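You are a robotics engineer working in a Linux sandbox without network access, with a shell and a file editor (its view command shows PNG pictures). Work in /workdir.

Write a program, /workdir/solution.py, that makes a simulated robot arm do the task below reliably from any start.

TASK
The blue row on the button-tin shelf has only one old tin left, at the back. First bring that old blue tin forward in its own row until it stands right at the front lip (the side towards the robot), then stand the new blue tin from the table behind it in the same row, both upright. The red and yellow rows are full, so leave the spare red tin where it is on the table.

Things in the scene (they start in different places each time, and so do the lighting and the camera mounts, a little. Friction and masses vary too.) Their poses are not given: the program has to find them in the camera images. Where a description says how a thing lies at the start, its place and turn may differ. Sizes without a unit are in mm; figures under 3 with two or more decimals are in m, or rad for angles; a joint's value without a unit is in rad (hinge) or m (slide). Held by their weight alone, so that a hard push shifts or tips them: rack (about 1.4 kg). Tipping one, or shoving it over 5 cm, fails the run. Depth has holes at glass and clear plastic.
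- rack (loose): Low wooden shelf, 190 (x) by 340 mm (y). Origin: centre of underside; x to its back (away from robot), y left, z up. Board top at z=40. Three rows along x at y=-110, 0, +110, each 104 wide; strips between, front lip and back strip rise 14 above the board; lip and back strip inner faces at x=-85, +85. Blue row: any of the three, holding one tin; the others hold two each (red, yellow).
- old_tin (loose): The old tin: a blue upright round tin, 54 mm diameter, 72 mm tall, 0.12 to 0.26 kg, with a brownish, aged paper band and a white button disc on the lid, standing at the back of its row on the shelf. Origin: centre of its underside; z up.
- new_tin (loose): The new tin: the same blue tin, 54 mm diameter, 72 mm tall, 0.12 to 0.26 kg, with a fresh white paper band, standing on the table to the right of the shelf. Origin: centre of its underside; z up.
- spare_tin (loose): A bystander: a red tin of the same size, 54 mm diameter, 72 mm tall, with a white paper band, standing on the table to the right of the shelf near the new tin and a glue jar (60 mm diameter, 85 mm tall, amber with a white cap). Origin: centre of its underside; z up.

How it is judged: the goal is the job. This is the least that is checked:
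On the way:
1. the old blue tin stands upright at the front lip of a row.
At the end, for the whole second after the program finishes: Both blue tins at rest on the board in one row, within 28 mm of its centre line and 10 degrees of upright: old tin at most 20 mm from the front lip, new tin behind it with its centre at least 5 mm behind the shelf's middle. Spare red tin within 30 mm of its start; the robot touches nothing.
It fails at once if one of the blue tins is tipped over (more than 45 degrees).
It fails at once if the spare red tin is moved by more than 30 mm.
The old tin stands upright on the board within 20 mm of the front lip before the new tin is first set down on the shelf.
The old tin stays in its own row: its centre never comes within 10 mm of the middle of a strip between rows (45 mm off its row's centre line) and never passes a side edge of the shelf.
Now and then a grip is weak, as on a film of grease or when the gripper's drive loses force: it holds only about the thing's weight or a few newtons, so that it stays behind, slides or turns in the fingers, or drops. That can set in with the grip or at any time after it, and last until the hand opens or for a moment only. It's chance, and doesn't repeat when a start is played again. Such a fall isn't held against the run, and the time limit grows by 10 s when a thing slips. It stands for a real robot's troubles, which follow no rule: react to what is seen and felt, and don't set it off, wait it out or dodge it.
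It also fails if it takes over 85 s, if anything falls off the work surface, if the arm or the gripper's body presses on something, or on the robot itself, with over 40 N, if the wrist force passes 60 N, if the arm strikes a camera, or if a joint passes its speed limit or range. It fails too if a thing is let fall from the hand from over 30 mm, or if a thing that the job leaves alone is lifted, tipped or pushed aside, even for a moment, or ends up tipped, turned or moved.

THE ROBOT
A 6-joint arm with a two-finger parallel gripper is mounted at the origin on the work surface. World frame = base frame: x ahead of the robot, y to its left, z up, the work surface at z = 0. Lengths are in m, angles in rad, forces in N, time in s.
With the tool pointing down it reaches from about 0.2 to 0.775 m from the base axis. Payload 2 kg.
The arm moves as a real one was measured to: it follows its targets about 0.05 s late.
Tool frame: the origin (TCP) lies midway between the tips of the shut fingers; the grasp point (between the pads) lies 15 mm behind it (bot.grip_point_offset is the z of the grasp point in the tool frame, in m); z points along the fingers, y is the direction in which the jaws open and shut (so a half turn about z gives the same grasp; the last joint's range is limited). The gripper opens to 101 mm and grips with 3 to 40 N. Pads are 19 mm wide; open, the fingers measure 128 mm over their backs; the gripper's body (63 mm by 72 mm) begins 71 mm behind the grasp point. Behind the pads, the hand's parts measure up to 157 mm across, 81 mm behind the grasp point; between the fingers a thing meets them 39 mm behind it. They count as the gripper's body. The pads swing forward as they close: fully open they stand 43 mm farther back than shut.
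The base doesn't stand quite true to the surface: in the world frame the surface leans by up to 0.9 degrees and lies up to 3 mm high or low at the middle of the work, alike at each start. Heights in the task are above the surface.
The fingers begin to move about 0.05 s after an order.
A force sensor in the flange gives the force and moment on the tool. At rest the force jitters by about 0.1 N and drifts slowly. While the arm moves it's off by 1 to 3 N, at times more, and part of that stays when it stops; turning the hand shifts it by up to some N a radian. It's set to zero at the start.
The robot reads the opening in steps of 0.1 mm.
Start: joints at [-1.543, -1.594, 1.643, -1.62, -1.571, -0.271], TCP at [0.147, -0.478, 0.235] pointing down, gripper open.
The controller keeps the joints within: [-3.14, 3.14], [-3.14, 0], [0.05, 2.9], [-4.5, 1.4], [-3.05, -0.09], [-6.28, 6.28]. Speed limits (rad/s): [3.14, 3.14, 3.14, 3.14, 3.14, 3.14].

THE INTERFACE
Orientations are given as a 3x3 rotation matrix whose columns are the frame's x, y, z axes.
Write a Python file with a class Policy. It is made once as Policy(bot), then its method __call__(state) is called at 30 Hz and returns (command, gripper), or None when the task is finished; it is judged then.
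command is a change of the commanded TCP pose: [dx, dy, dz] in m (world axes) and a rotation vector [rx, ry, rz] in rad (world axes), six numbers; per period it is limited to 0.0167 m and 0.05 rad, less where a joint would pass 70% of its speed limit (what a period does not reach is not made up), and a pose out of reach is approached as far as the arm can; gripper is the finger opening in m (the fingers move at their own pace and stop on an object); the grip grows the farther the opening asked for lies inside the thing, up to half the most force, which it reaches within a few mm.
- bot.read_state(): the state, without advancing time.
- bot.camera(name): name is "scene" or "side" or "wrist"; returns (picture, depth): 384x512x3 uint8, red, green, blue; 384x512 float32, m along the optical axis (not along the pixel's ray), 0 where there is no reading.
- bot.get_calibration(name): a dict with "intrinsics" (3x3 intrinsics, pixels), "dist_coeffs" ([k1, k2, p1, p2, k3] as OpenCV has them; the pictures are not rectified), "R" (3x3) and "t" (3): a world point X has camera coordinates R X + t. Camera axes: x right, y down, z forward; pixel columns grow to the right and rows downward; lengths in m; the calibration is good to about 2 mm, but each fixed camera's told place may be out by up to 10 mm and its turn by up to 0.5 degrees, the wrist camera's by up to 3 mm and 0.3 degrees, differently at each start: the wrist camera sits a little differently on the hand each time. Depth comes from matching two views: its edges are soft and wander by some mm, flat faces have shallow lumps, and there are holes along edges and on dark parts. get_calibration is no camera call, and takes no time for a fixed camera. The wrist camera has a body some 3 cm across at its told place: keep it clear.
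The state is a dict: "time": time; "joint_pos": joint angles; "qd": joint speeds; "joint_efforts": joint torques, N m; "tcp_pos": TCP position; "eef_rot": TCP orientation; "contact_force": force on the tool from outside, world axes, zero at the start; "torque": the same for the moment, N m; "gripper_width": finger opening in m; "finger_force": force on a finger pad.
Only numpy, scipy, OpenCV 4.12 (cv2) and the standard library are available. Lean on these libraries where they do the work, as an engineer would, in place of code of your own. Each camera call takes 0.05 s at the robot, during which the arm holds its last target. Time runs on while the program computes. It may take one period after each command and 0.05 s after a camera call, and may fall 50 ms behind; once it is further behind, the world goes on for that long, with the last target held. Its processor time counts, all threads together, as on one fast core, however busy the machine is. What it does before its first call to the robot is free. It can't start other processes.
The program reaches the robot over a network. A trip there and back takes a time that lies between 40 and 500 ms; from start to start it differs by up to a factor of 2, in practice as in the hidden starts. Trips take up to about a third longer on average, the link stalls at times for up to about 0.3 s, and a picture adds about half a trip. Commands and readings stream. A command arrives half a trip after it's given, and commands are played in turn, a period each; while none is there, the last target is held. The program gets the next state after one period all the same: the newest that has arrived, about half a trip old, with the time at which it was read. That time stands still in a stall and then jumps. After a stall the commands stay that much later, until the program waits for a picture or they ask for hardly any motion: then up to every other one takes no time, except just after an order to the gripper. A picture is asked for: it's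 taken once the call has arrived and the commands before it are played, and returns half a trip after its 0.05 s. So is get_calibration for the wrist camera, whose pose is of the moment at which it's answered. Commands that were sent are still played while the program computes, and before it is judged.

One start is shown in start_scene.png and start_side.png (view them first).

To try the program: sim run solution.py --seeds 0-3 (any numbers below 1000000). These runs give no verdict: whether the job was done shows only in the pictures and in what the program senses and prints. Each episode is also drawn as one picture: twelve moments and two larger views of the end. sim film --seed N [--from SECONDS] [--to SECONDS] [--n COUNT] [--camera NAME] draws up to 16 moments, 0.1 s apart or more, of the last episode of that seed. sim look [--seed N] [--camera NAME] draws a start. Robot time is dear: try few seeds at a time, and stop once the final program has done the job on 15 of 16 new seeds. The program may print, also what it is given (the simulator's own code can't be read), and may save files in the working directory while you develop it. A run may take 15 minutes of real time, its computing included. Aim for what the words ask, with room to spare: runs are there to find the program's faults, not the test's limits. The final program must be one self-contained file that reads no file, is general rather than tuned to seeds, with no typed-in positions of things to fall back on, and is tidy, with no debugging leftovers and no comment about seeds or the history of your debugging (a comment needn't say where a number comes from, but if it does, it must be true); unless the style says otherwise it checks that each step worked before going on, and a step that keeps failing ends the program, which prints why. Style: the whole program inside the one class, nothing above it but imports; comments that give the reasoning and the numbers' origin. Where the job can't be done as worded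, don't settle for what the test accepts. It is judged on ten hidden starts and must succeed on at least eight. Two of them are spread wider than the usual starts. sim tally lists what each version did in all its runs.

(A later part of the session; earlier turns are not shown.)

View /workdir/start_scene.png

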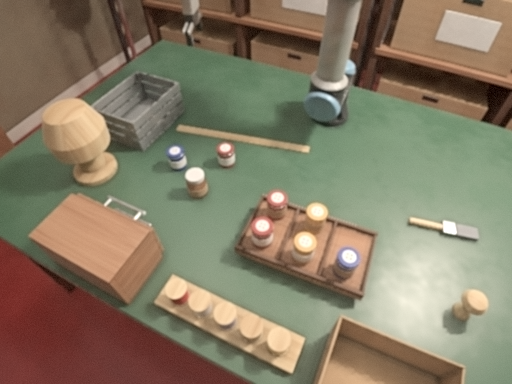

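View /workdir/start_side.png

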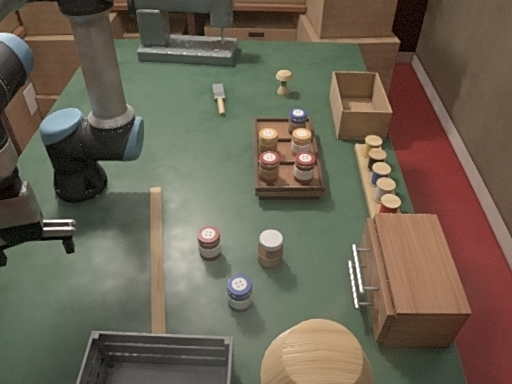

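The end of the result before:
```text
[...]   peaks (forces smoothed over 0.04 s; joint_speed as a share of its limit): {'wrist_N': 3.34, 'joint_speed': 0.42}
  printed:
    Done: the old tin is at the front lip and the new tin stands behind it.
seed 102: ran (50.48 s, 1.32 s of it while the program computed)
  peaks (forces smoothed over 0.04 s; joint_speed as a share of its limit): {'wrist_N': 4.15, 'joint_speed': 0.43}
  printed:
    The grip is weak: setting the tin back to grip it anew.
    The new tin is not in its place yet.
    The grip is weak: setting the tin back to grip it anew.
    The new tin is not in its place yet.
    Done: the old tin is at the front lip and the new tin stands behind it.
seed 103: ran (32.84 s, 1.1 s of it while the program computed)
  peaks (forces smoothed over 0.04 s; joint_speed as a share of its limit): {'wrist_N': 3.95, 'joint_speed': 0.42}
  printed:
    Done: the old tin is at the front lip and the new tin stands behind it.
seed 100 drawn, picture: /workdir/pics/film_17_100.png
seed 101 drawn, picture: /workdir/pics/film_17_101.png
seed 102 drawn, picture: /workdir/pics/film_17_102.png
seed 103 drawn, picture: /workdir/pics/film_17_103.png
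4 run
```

```bash
cd /workdir; sim film --seed 102 --from 18 --to 36 --n 16 --camera wrist; cat > dev/ends.py <<'E'
import cv2,numpy as np,sys,glob
ims=[]
for s in sys.argv[1:]:
    f=max(glob.glob(f'pics/film_*_{s}.png'),key=lambda x:int(x.split('_')[1]));im=cv2.imread(f)[675:]
    im=cv2.resize(im,None,fx=.8,fy=.8);cv2.putText(im,s,(5,50),0,1,(0,255,255),2);ims.append(im)
cv2.imwrite('dev/o.png',np.vstack([np.hstack(ims[k:k+2]) for k in range(0,len(ims),2)]))
E
python3 dev/ends.py 100 101 102 103
```

View /workdir/dev/o.png

View /workdir/pics/part_2_102.png

```text
picture: /workdir/pics/part_2_102.png
```

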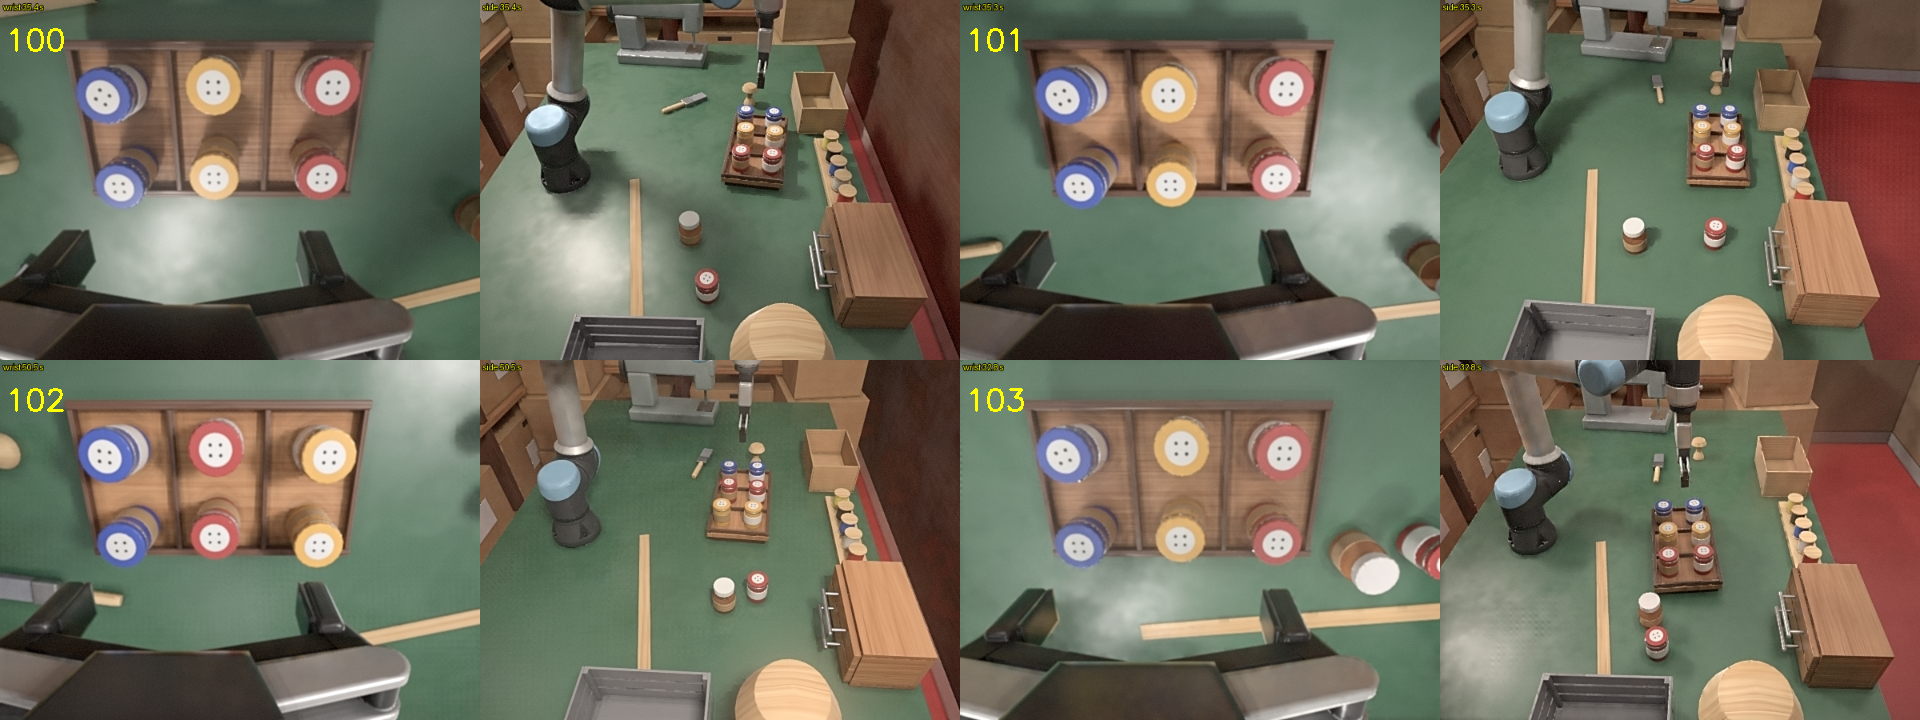

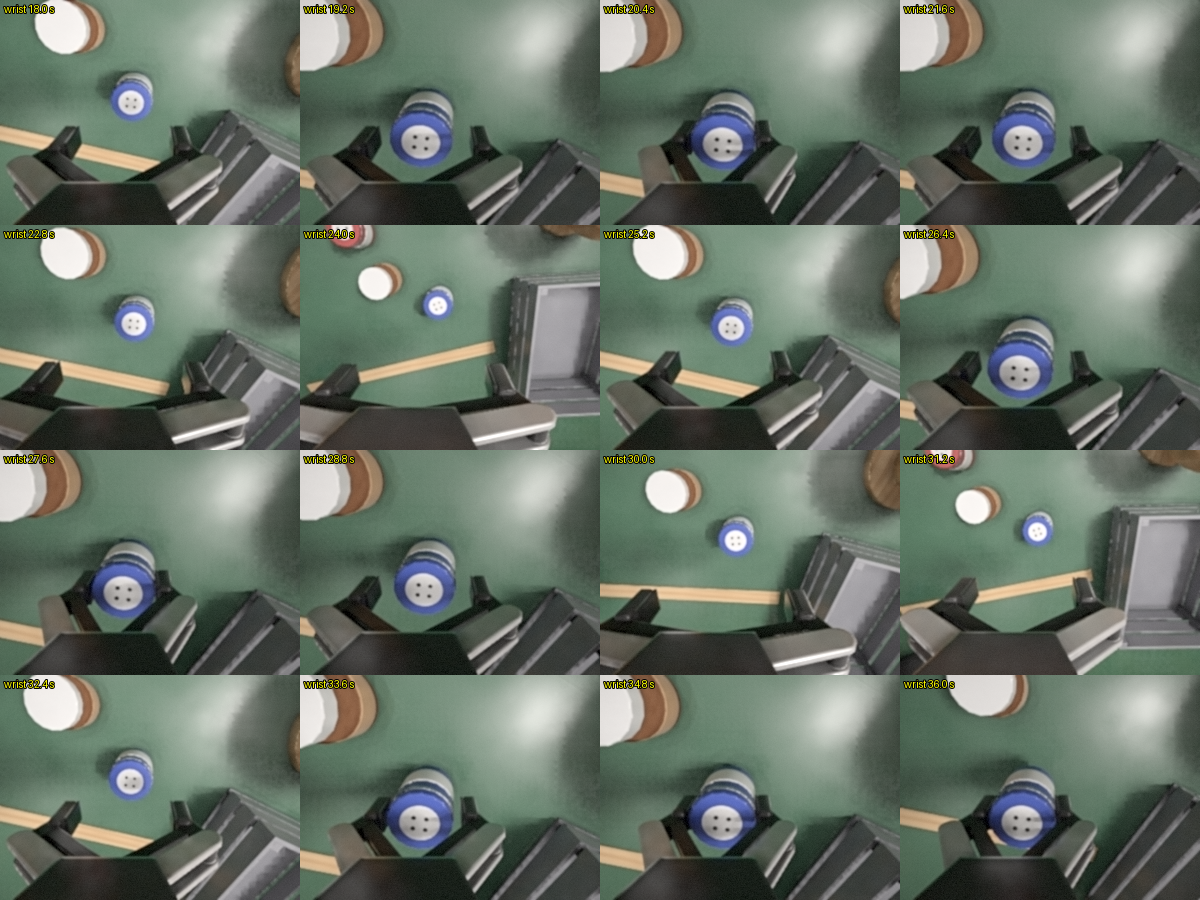

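```bash
cd /workdir; sim film --seed 102 --from 19.9 --to 21.4 --n 16 --camera wrist; sim film --seed 102 --from 26.8 --to 28.3 --n 16 --camera wrist; python3 - <<'E'
import cv2,numpy as np,glob
for f in ('pics/part_3_102.png','pics/part_4_102.png'):
    im=cv2.imread(f);o=[]
    for k in range(16):
        t=im[k//4*225:k//4*225+225,k%4*300:k%4*300+300].astype(int)
        m=(t[...,0]-t[...,2]>40).astype(np.uint8)
        c,h=cv2.findContours(m,cv2.RETR_CCOMP,cv2.CHAIN_APPROX_NONE)
        x=max([a for a,b in zip(c,h[0]) if b[3]>=0],key=cv2.contourArea);M=cv2.moments(x)
        o.append(round(M['m01']/M['m00'],1))
    print(f,o)
E
```

```text
picture: /workdir/pics/part_3_102.png
picture: /workdir/pics/part_4_102.png
Traceback (most recent call last):
  File "<stdin>", line 8, in <module>
ValueError: max() iterable argument is empty
```

```bash
cd /workdir; sim film --seed 102 --from 33.6 --to 35.1 --n 16 --camera wrist; python3 - <<'E'
import cv2,numpy as np,glob
for f in ('pics/part_3_102.png','pics/part_4_102.png','pics/part_5_102.png'):
    im=cv2.imread(f);o=[]
    for k in range(16):
        t=im[k//4*225:k//4*225+225,k%4*300:k%4*300+300].astype(int)
        y=np.nonzero(t[:,115:130,0].mean(1)-t[:,115:130,2].mean(1)>40)[0]
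        o.append(int(y.max()))
    print(f,'lowest image row of the lid:',o)
E
```

```text
picture: /workdir/pics/part_5_102.png
pics/part_3_102.png lowest image row of the lid: [173, 173, 173, 173, 172, 169, 167, 167, 167, 167, 167, 167, 167, 167, 167, 167]
pics/part_4_102.png lowest image row of the lid: [173, 173, 173, 173, 173, 172, 170, 167, 167, 167, 167, 167, 167, 167, 167, 167]
pics/part_5_102.png lowest image row of the lid: [173, 173, 173, 173, 173, 173, 173, 173, 173, 173, 173, 173, 173, 173, 173, 173]
```

```bash
cd /workdir; sim run solution.py --seeds 104-109 | grep -v drawn; python3 dev/ends.py 104 105 106 107 108 109
```

View /workdir/dev/o.png

```text
seed 104: ran (37.98 s, 0.9 s of it while the program computed)
  peaks (forces smoothed over 0.04 s; joint_speed as a share of its limit): {'wrist_N': 5.09, 'joint_speed': 0.38}
  printed:
    Done: the old tin is at the front lip and the new tin stands behind it.
seed 105: ran (36.47 s, 1.49 s of it while the program computed)
  peaks (forces smoothed over 0.04 s; joint_speed as a share of its limit): {'wrist_N': 5.57, 'joint_speed': 0.42}
  printed:
    Done: the old tin is at the front lip and the new tin stands behind it.
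seed 106: ran (39.44 s, 1.27 s of it while the program computed)
  peaks (forces smoothed over 0.04 s; joint_speed as a share of its limit): {'wrist_N': 5.09, 'joint_speed': 0.39}
  printed:
    The grip is weak: setting the tin back to grip it anew.
    Done: the old tin is at the front lip and the new tin stands behind it.
seed 107: ran (33.3 s, 1.62 s of it while the program computed)
  peaks (forces smoothed over 0.04 s; joint_speed as a share of its limit): {'wrist_N': 5.41, 'joint_speed': 0.37}
  printed:
    Done: the old tin is at the front lip and the new tin stands behind it.
seed 108: ran (31.25 s, 0.92 s of it while the program computed)
  peaks (forces smoothed over 0.04 s; joint_speed as a share of its limit): {'wrist_N': 4.91, 'joint_speed': 0.4}
  printed:
    Done: the old tin is at the front lip and the new tin stands behind it.
seed 109: ran (37.87 s, 1.23 s of it while the program computed)
  peaks (forces smoothed over 0.04 s; joint_speed as a share of its limit): {'wrist_N': 4.01, 'joint_speed': 0.44}
  printed:
    The grip is weak: setting the tin back to grip it anew.
    Done: the old tin is at the front lip and the new tin stands behind it.
6 run
```

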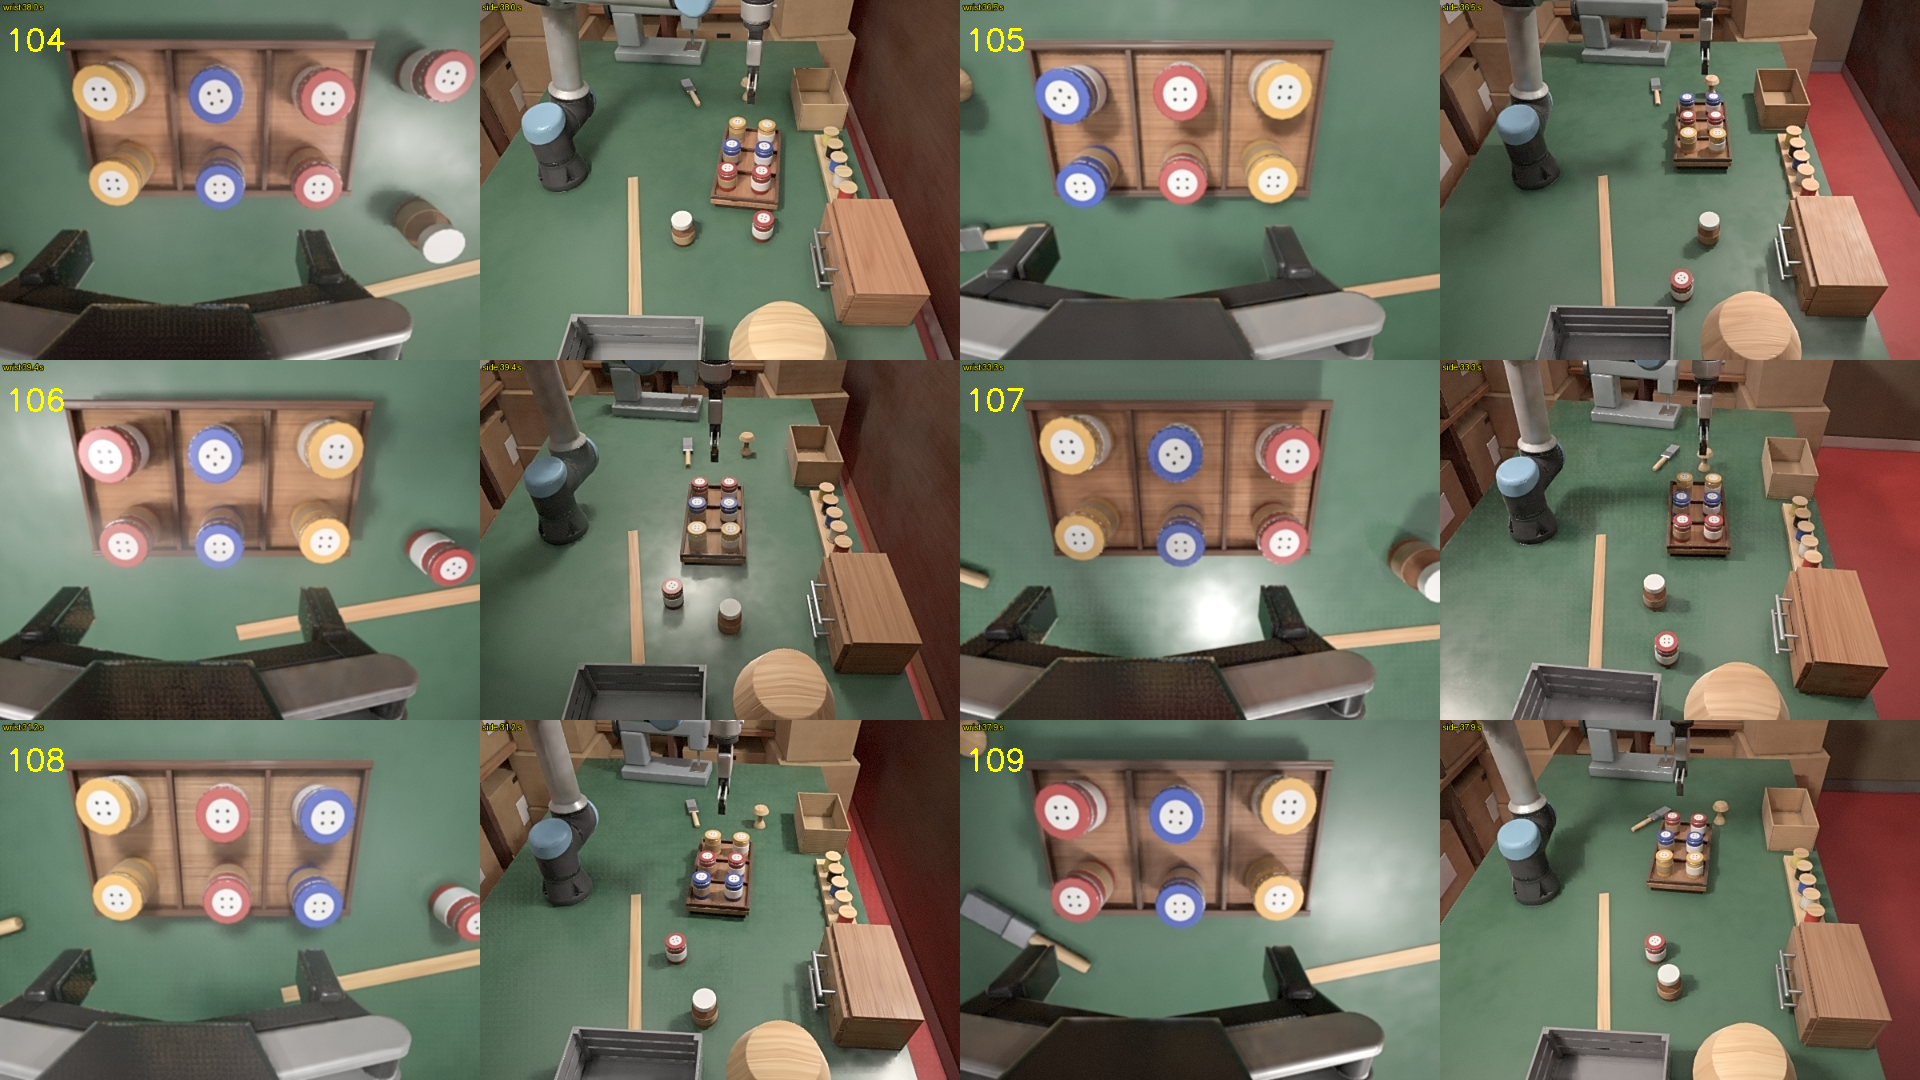

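```bash
cd /workdir; sim run solution.py --seeds 110-115 | grep -v drawn; python3 dev/ends.py 110 111 112 113 114 115
```

View /workdir/dev/o.png

```text
seed 110: ran (33.72 s, 0.75 s of it while the program computed)
  peaks (forces smoothed over 0.04 s; joint_speed as a share of its limit): {'wrist_N': 6.17, 'joint_speed': 0.38}
  printed:
    Done: the old tin is at the front lip and the new tin stands behind it.
seed 111: ran (32.91 s, 1.15 s of it while the program computed)
  peaks (forces smoothed over 0.04 s; joint_speed as a share of its limit): {'wrist_N': 5.32, 'joint_speed': 0.43}
  printed:
    Done: the old tin is at the front lip and the new tin stands behind it.
seed 112: ran (34.25 s, 0.74 s of it while the program computed)
  peaks (forces smoothed over 0.04 s; joint_speed as a share of its limit): {'wrist_N': 5.45, 'joint_speed': 0.41}
  printed:
    Done: the old tin is at the front lip and the new tin stands behind it.
seed 113: ran (35.58 s, 1.05 s of it while the program computed)
  peaks (forces smoothed over 0.04 s; joint_speed as a share of its limit): {'wrist_N': 5.72, 'joint_speed': 0.38}
  printed:
    Done: the old tin is at the front lip and the new tin stands behind it.
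seed 114: ran (43.84 s, 0.74 s of it while the program computed)
  peaks (forces smoothed over 0.04 s; joint_speed as a share of its limit): {'wrist_N': 5.94, 'joint_speed': 0.42}
  printed:
    The grip is weak: setting the tin back to grip it anew.
    The grip is weak: setting the tin back to grip it anew.
    Done: the old tin is at the front lip and the new tin stands behind it.
seed 115: ran (31.15 s, 0.87 s of it while the program computed)
  peaks (forces smoothed over 0.04 s; joint_speed as a share of its limit): {'wrist_N': 5.59, 'joint_speed': 0.33}
  printed:
    Done: the old tin is at the front lip and the new tin stands behind it.
6 run
```

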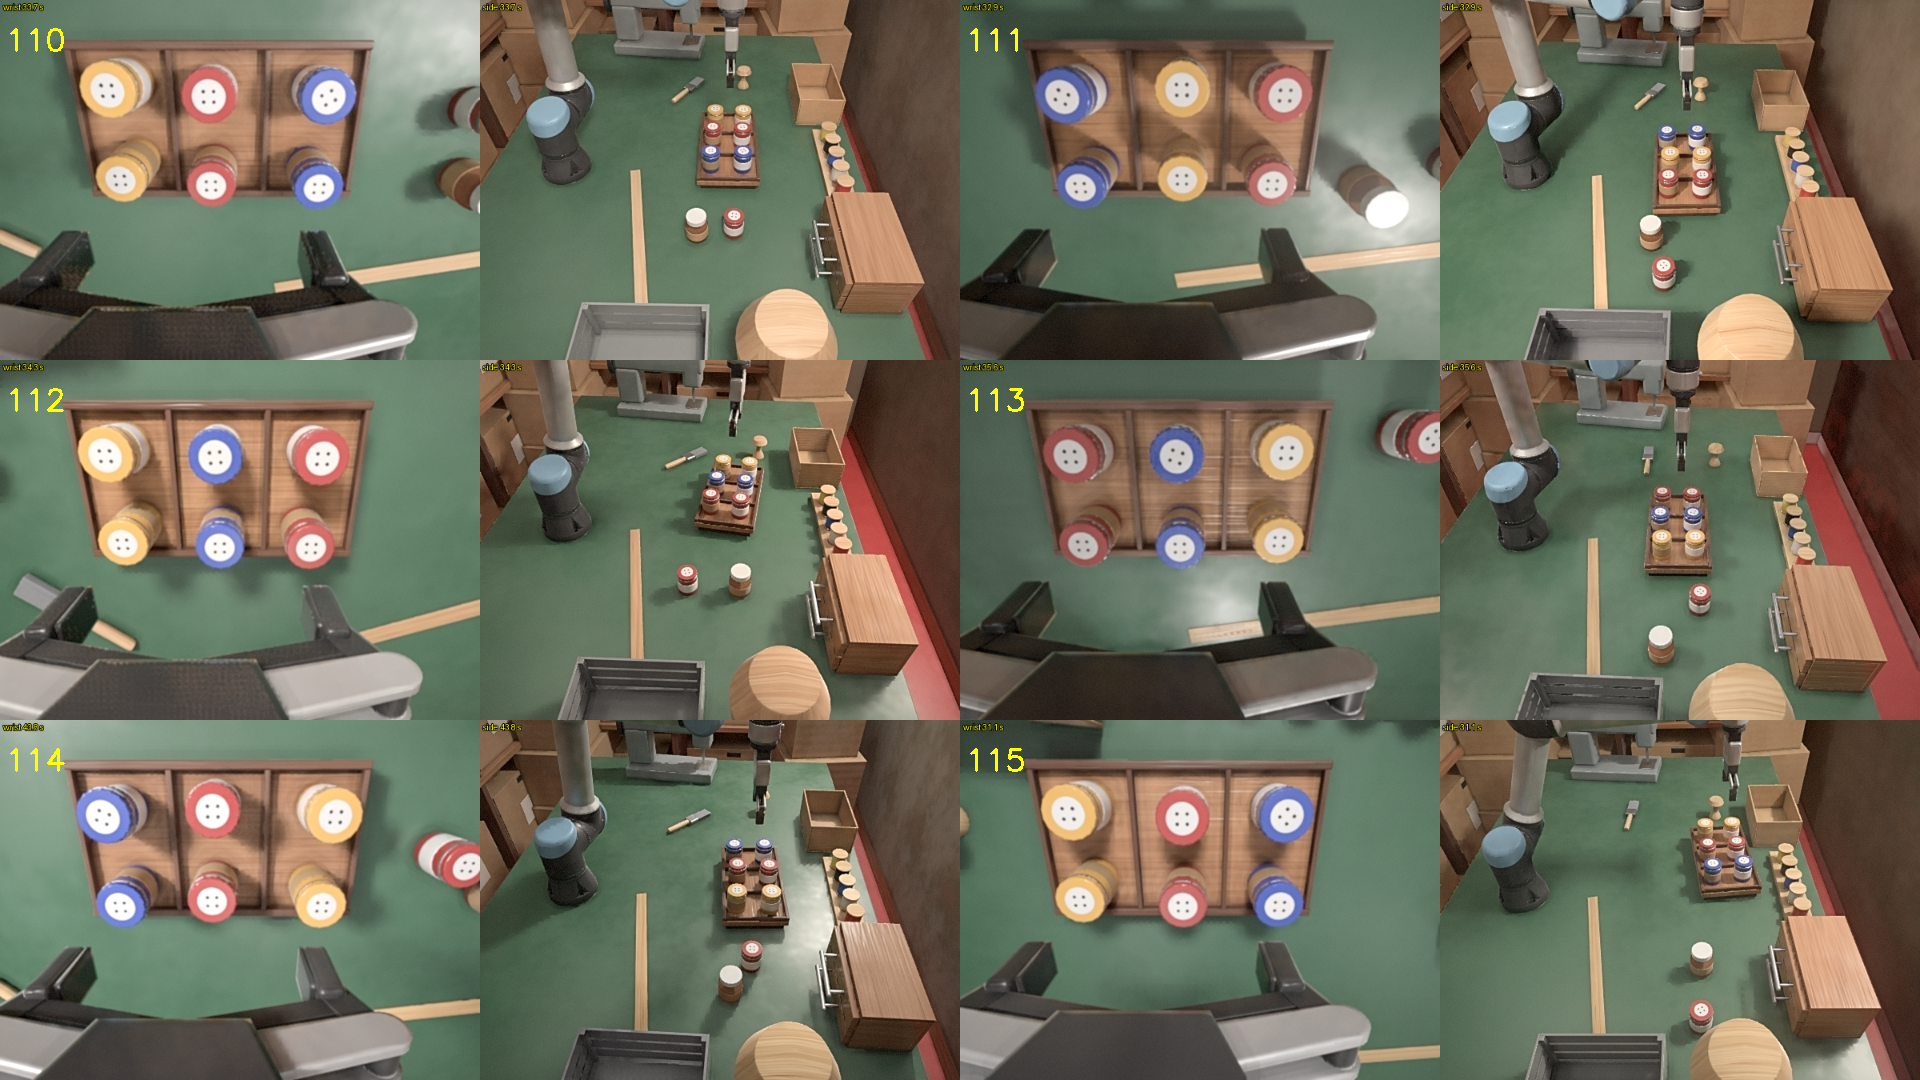

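```bash
cd /workdir; python3 - <<'E'
import cv2,numpy as np,glob,subprocess
out=[]
for s in range(100,116):
    p=subprocess.run(f'sim look --seed {s} --camera side',shell=True,capture_output=True,text=True).stdout.split()[-1]
    a=cv2.imread(p);f=max(glob.glob(f'pics/film_*_{s}.png'))
    b=cv2.resize(cv2.imread(f)[675:1125,600:],(512,384),interpolation=cv2.INTER_AREA)
    d=cv2.absdiff(cv2.GaussianBlur(a,(0,0),1),cv2.GaussianBlur(b,(0,0),1)).max(2)
    o=(b*.5).astype(np.uint8);o[d>30]=(255,0,255)
    out.append(cv2.resize(o[60:360,150:450],(400,400)))
cv2.imwrite('dev/o.png',np.vstack([np.hstack(out[k:k+4]) for k in range(0,16,4)]))
E
sim tally | tail -15
```

View /workdir/dev/o.png

```text
version 1, dev/cap.py: 1 runs, on seeds 0; peak wrist force 0 N, highest fall 0 mm, largest shift of a thing to be left alone 0 mm
version 2, dev/probe.py: 1 runs, on seeds 0; peak wrist force 31 N, highest fall 0 mm, largest shift of a thing to be left alone 0 mm
version 3, dev/dbg.py: 2 runs, on seeds 1-2; peak wrist force 5 N, highest fall 0 mm, largest shift of a thing to be left alone 0 mm
version 4, dev/dbg.py: 4 runs, on seeds 3-6; peak wrist force 6 N, highest fall 0 mm, largest shift of a thing to be left alone 0 mm
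version 5, dev/flt.py: 1 runs, on seeds 7; peak wrist force 4 N, highest fall 48 mm, largest shift of a thing to be left alone 0 mm
version 6, dev/flt.py: 1 runs, on seeds 8; peak wrist force 14 N, highest fall 20 mm, largest shift of a thing to be left alone 0 mm
version 7, dev/flt.py: 3 runs, on seeds 7-9; peak wrist force 6 N, highest fall 90 mm, largest shift of a thing to be left alone 5 mm
version 8, solution.py as it stands: 16 runs, on seeds 100-115; peak wrist force 6 N, highest fall 1 mm, largest shift of a thing to be left alone 0 mm
```

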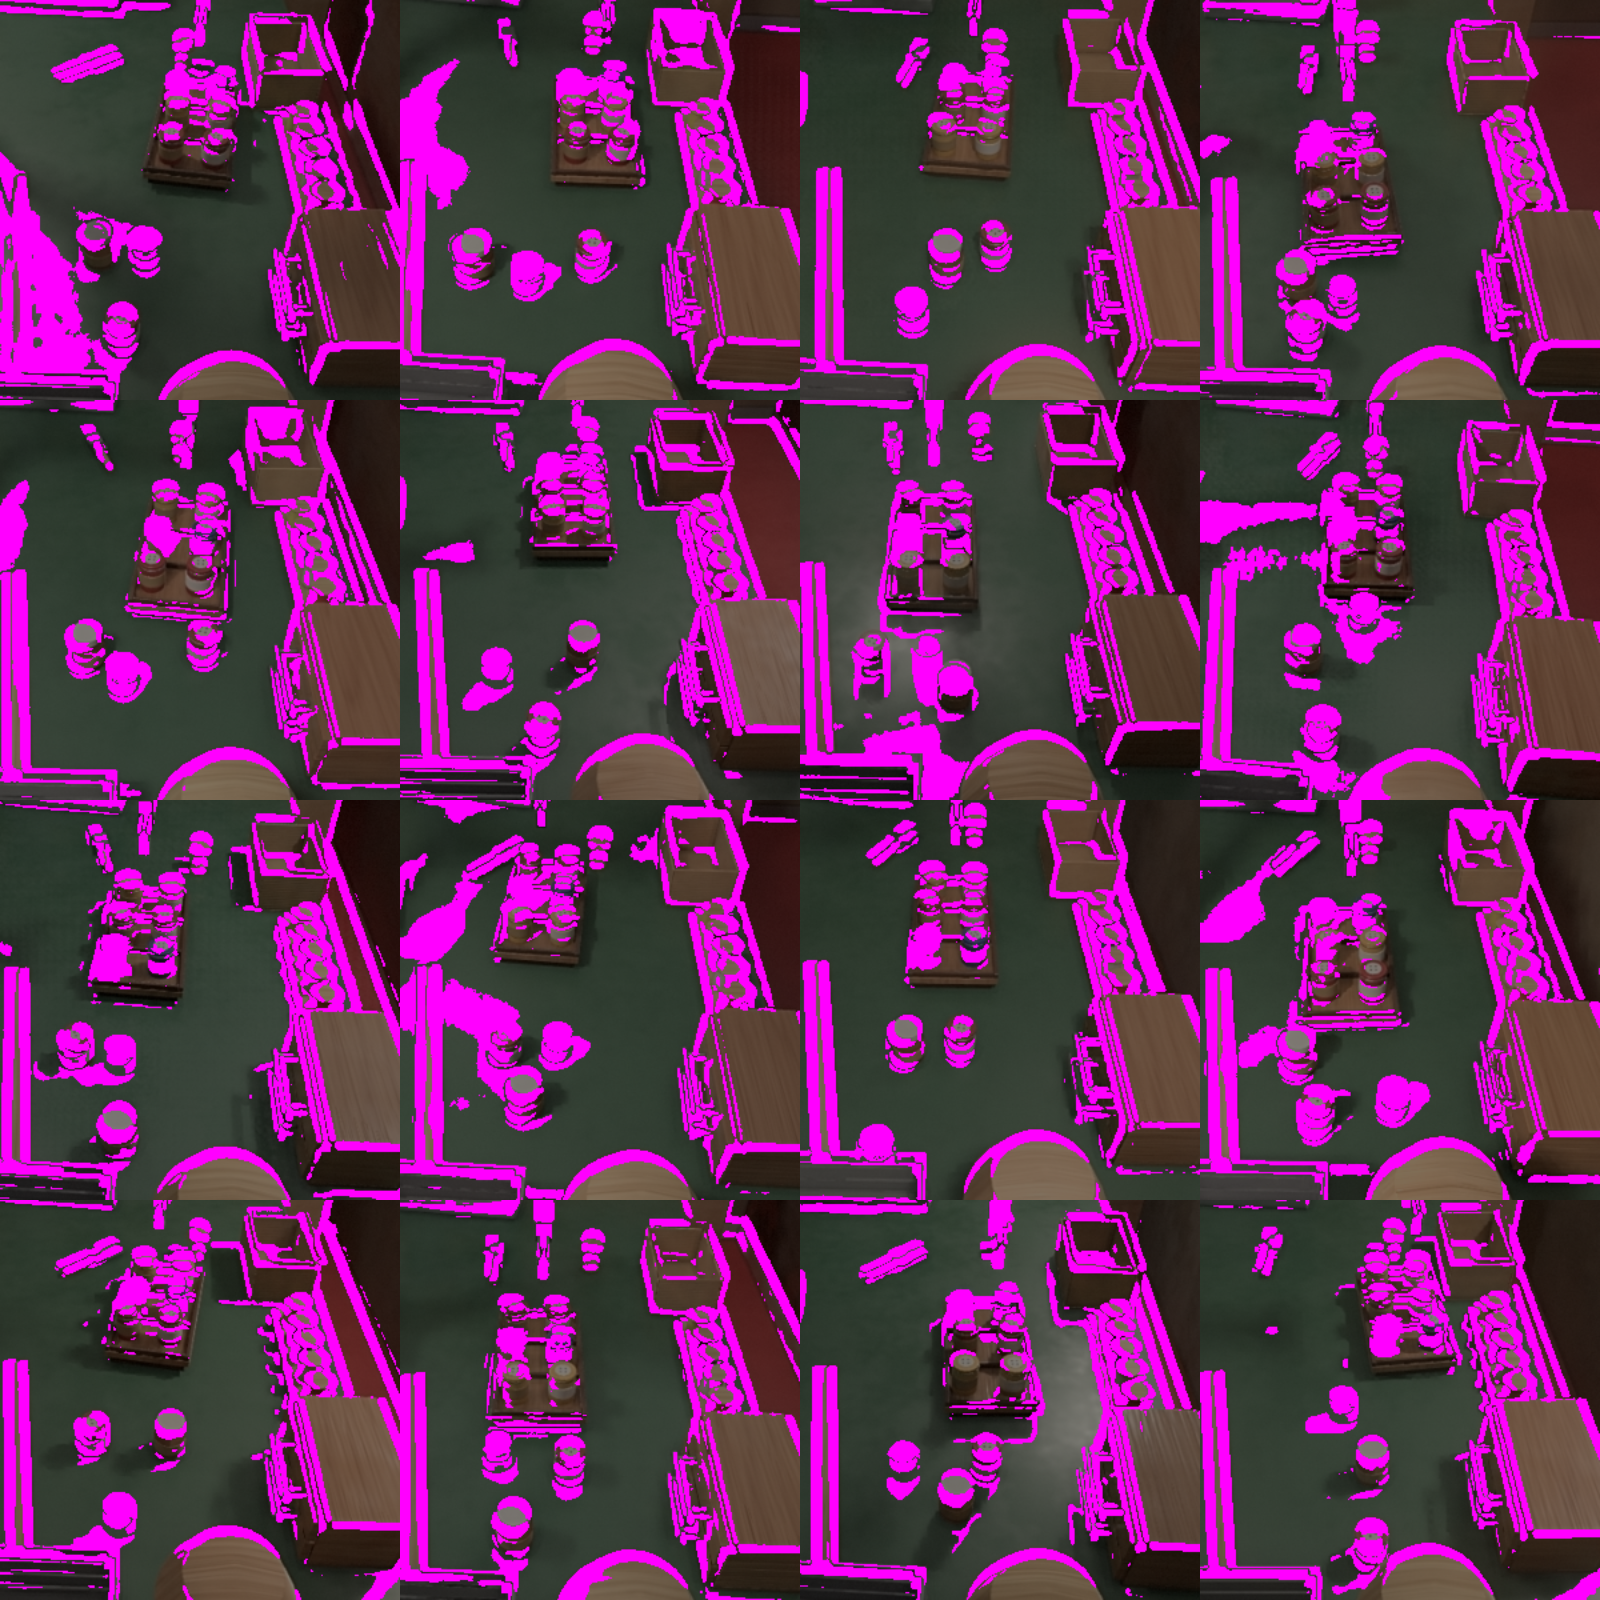

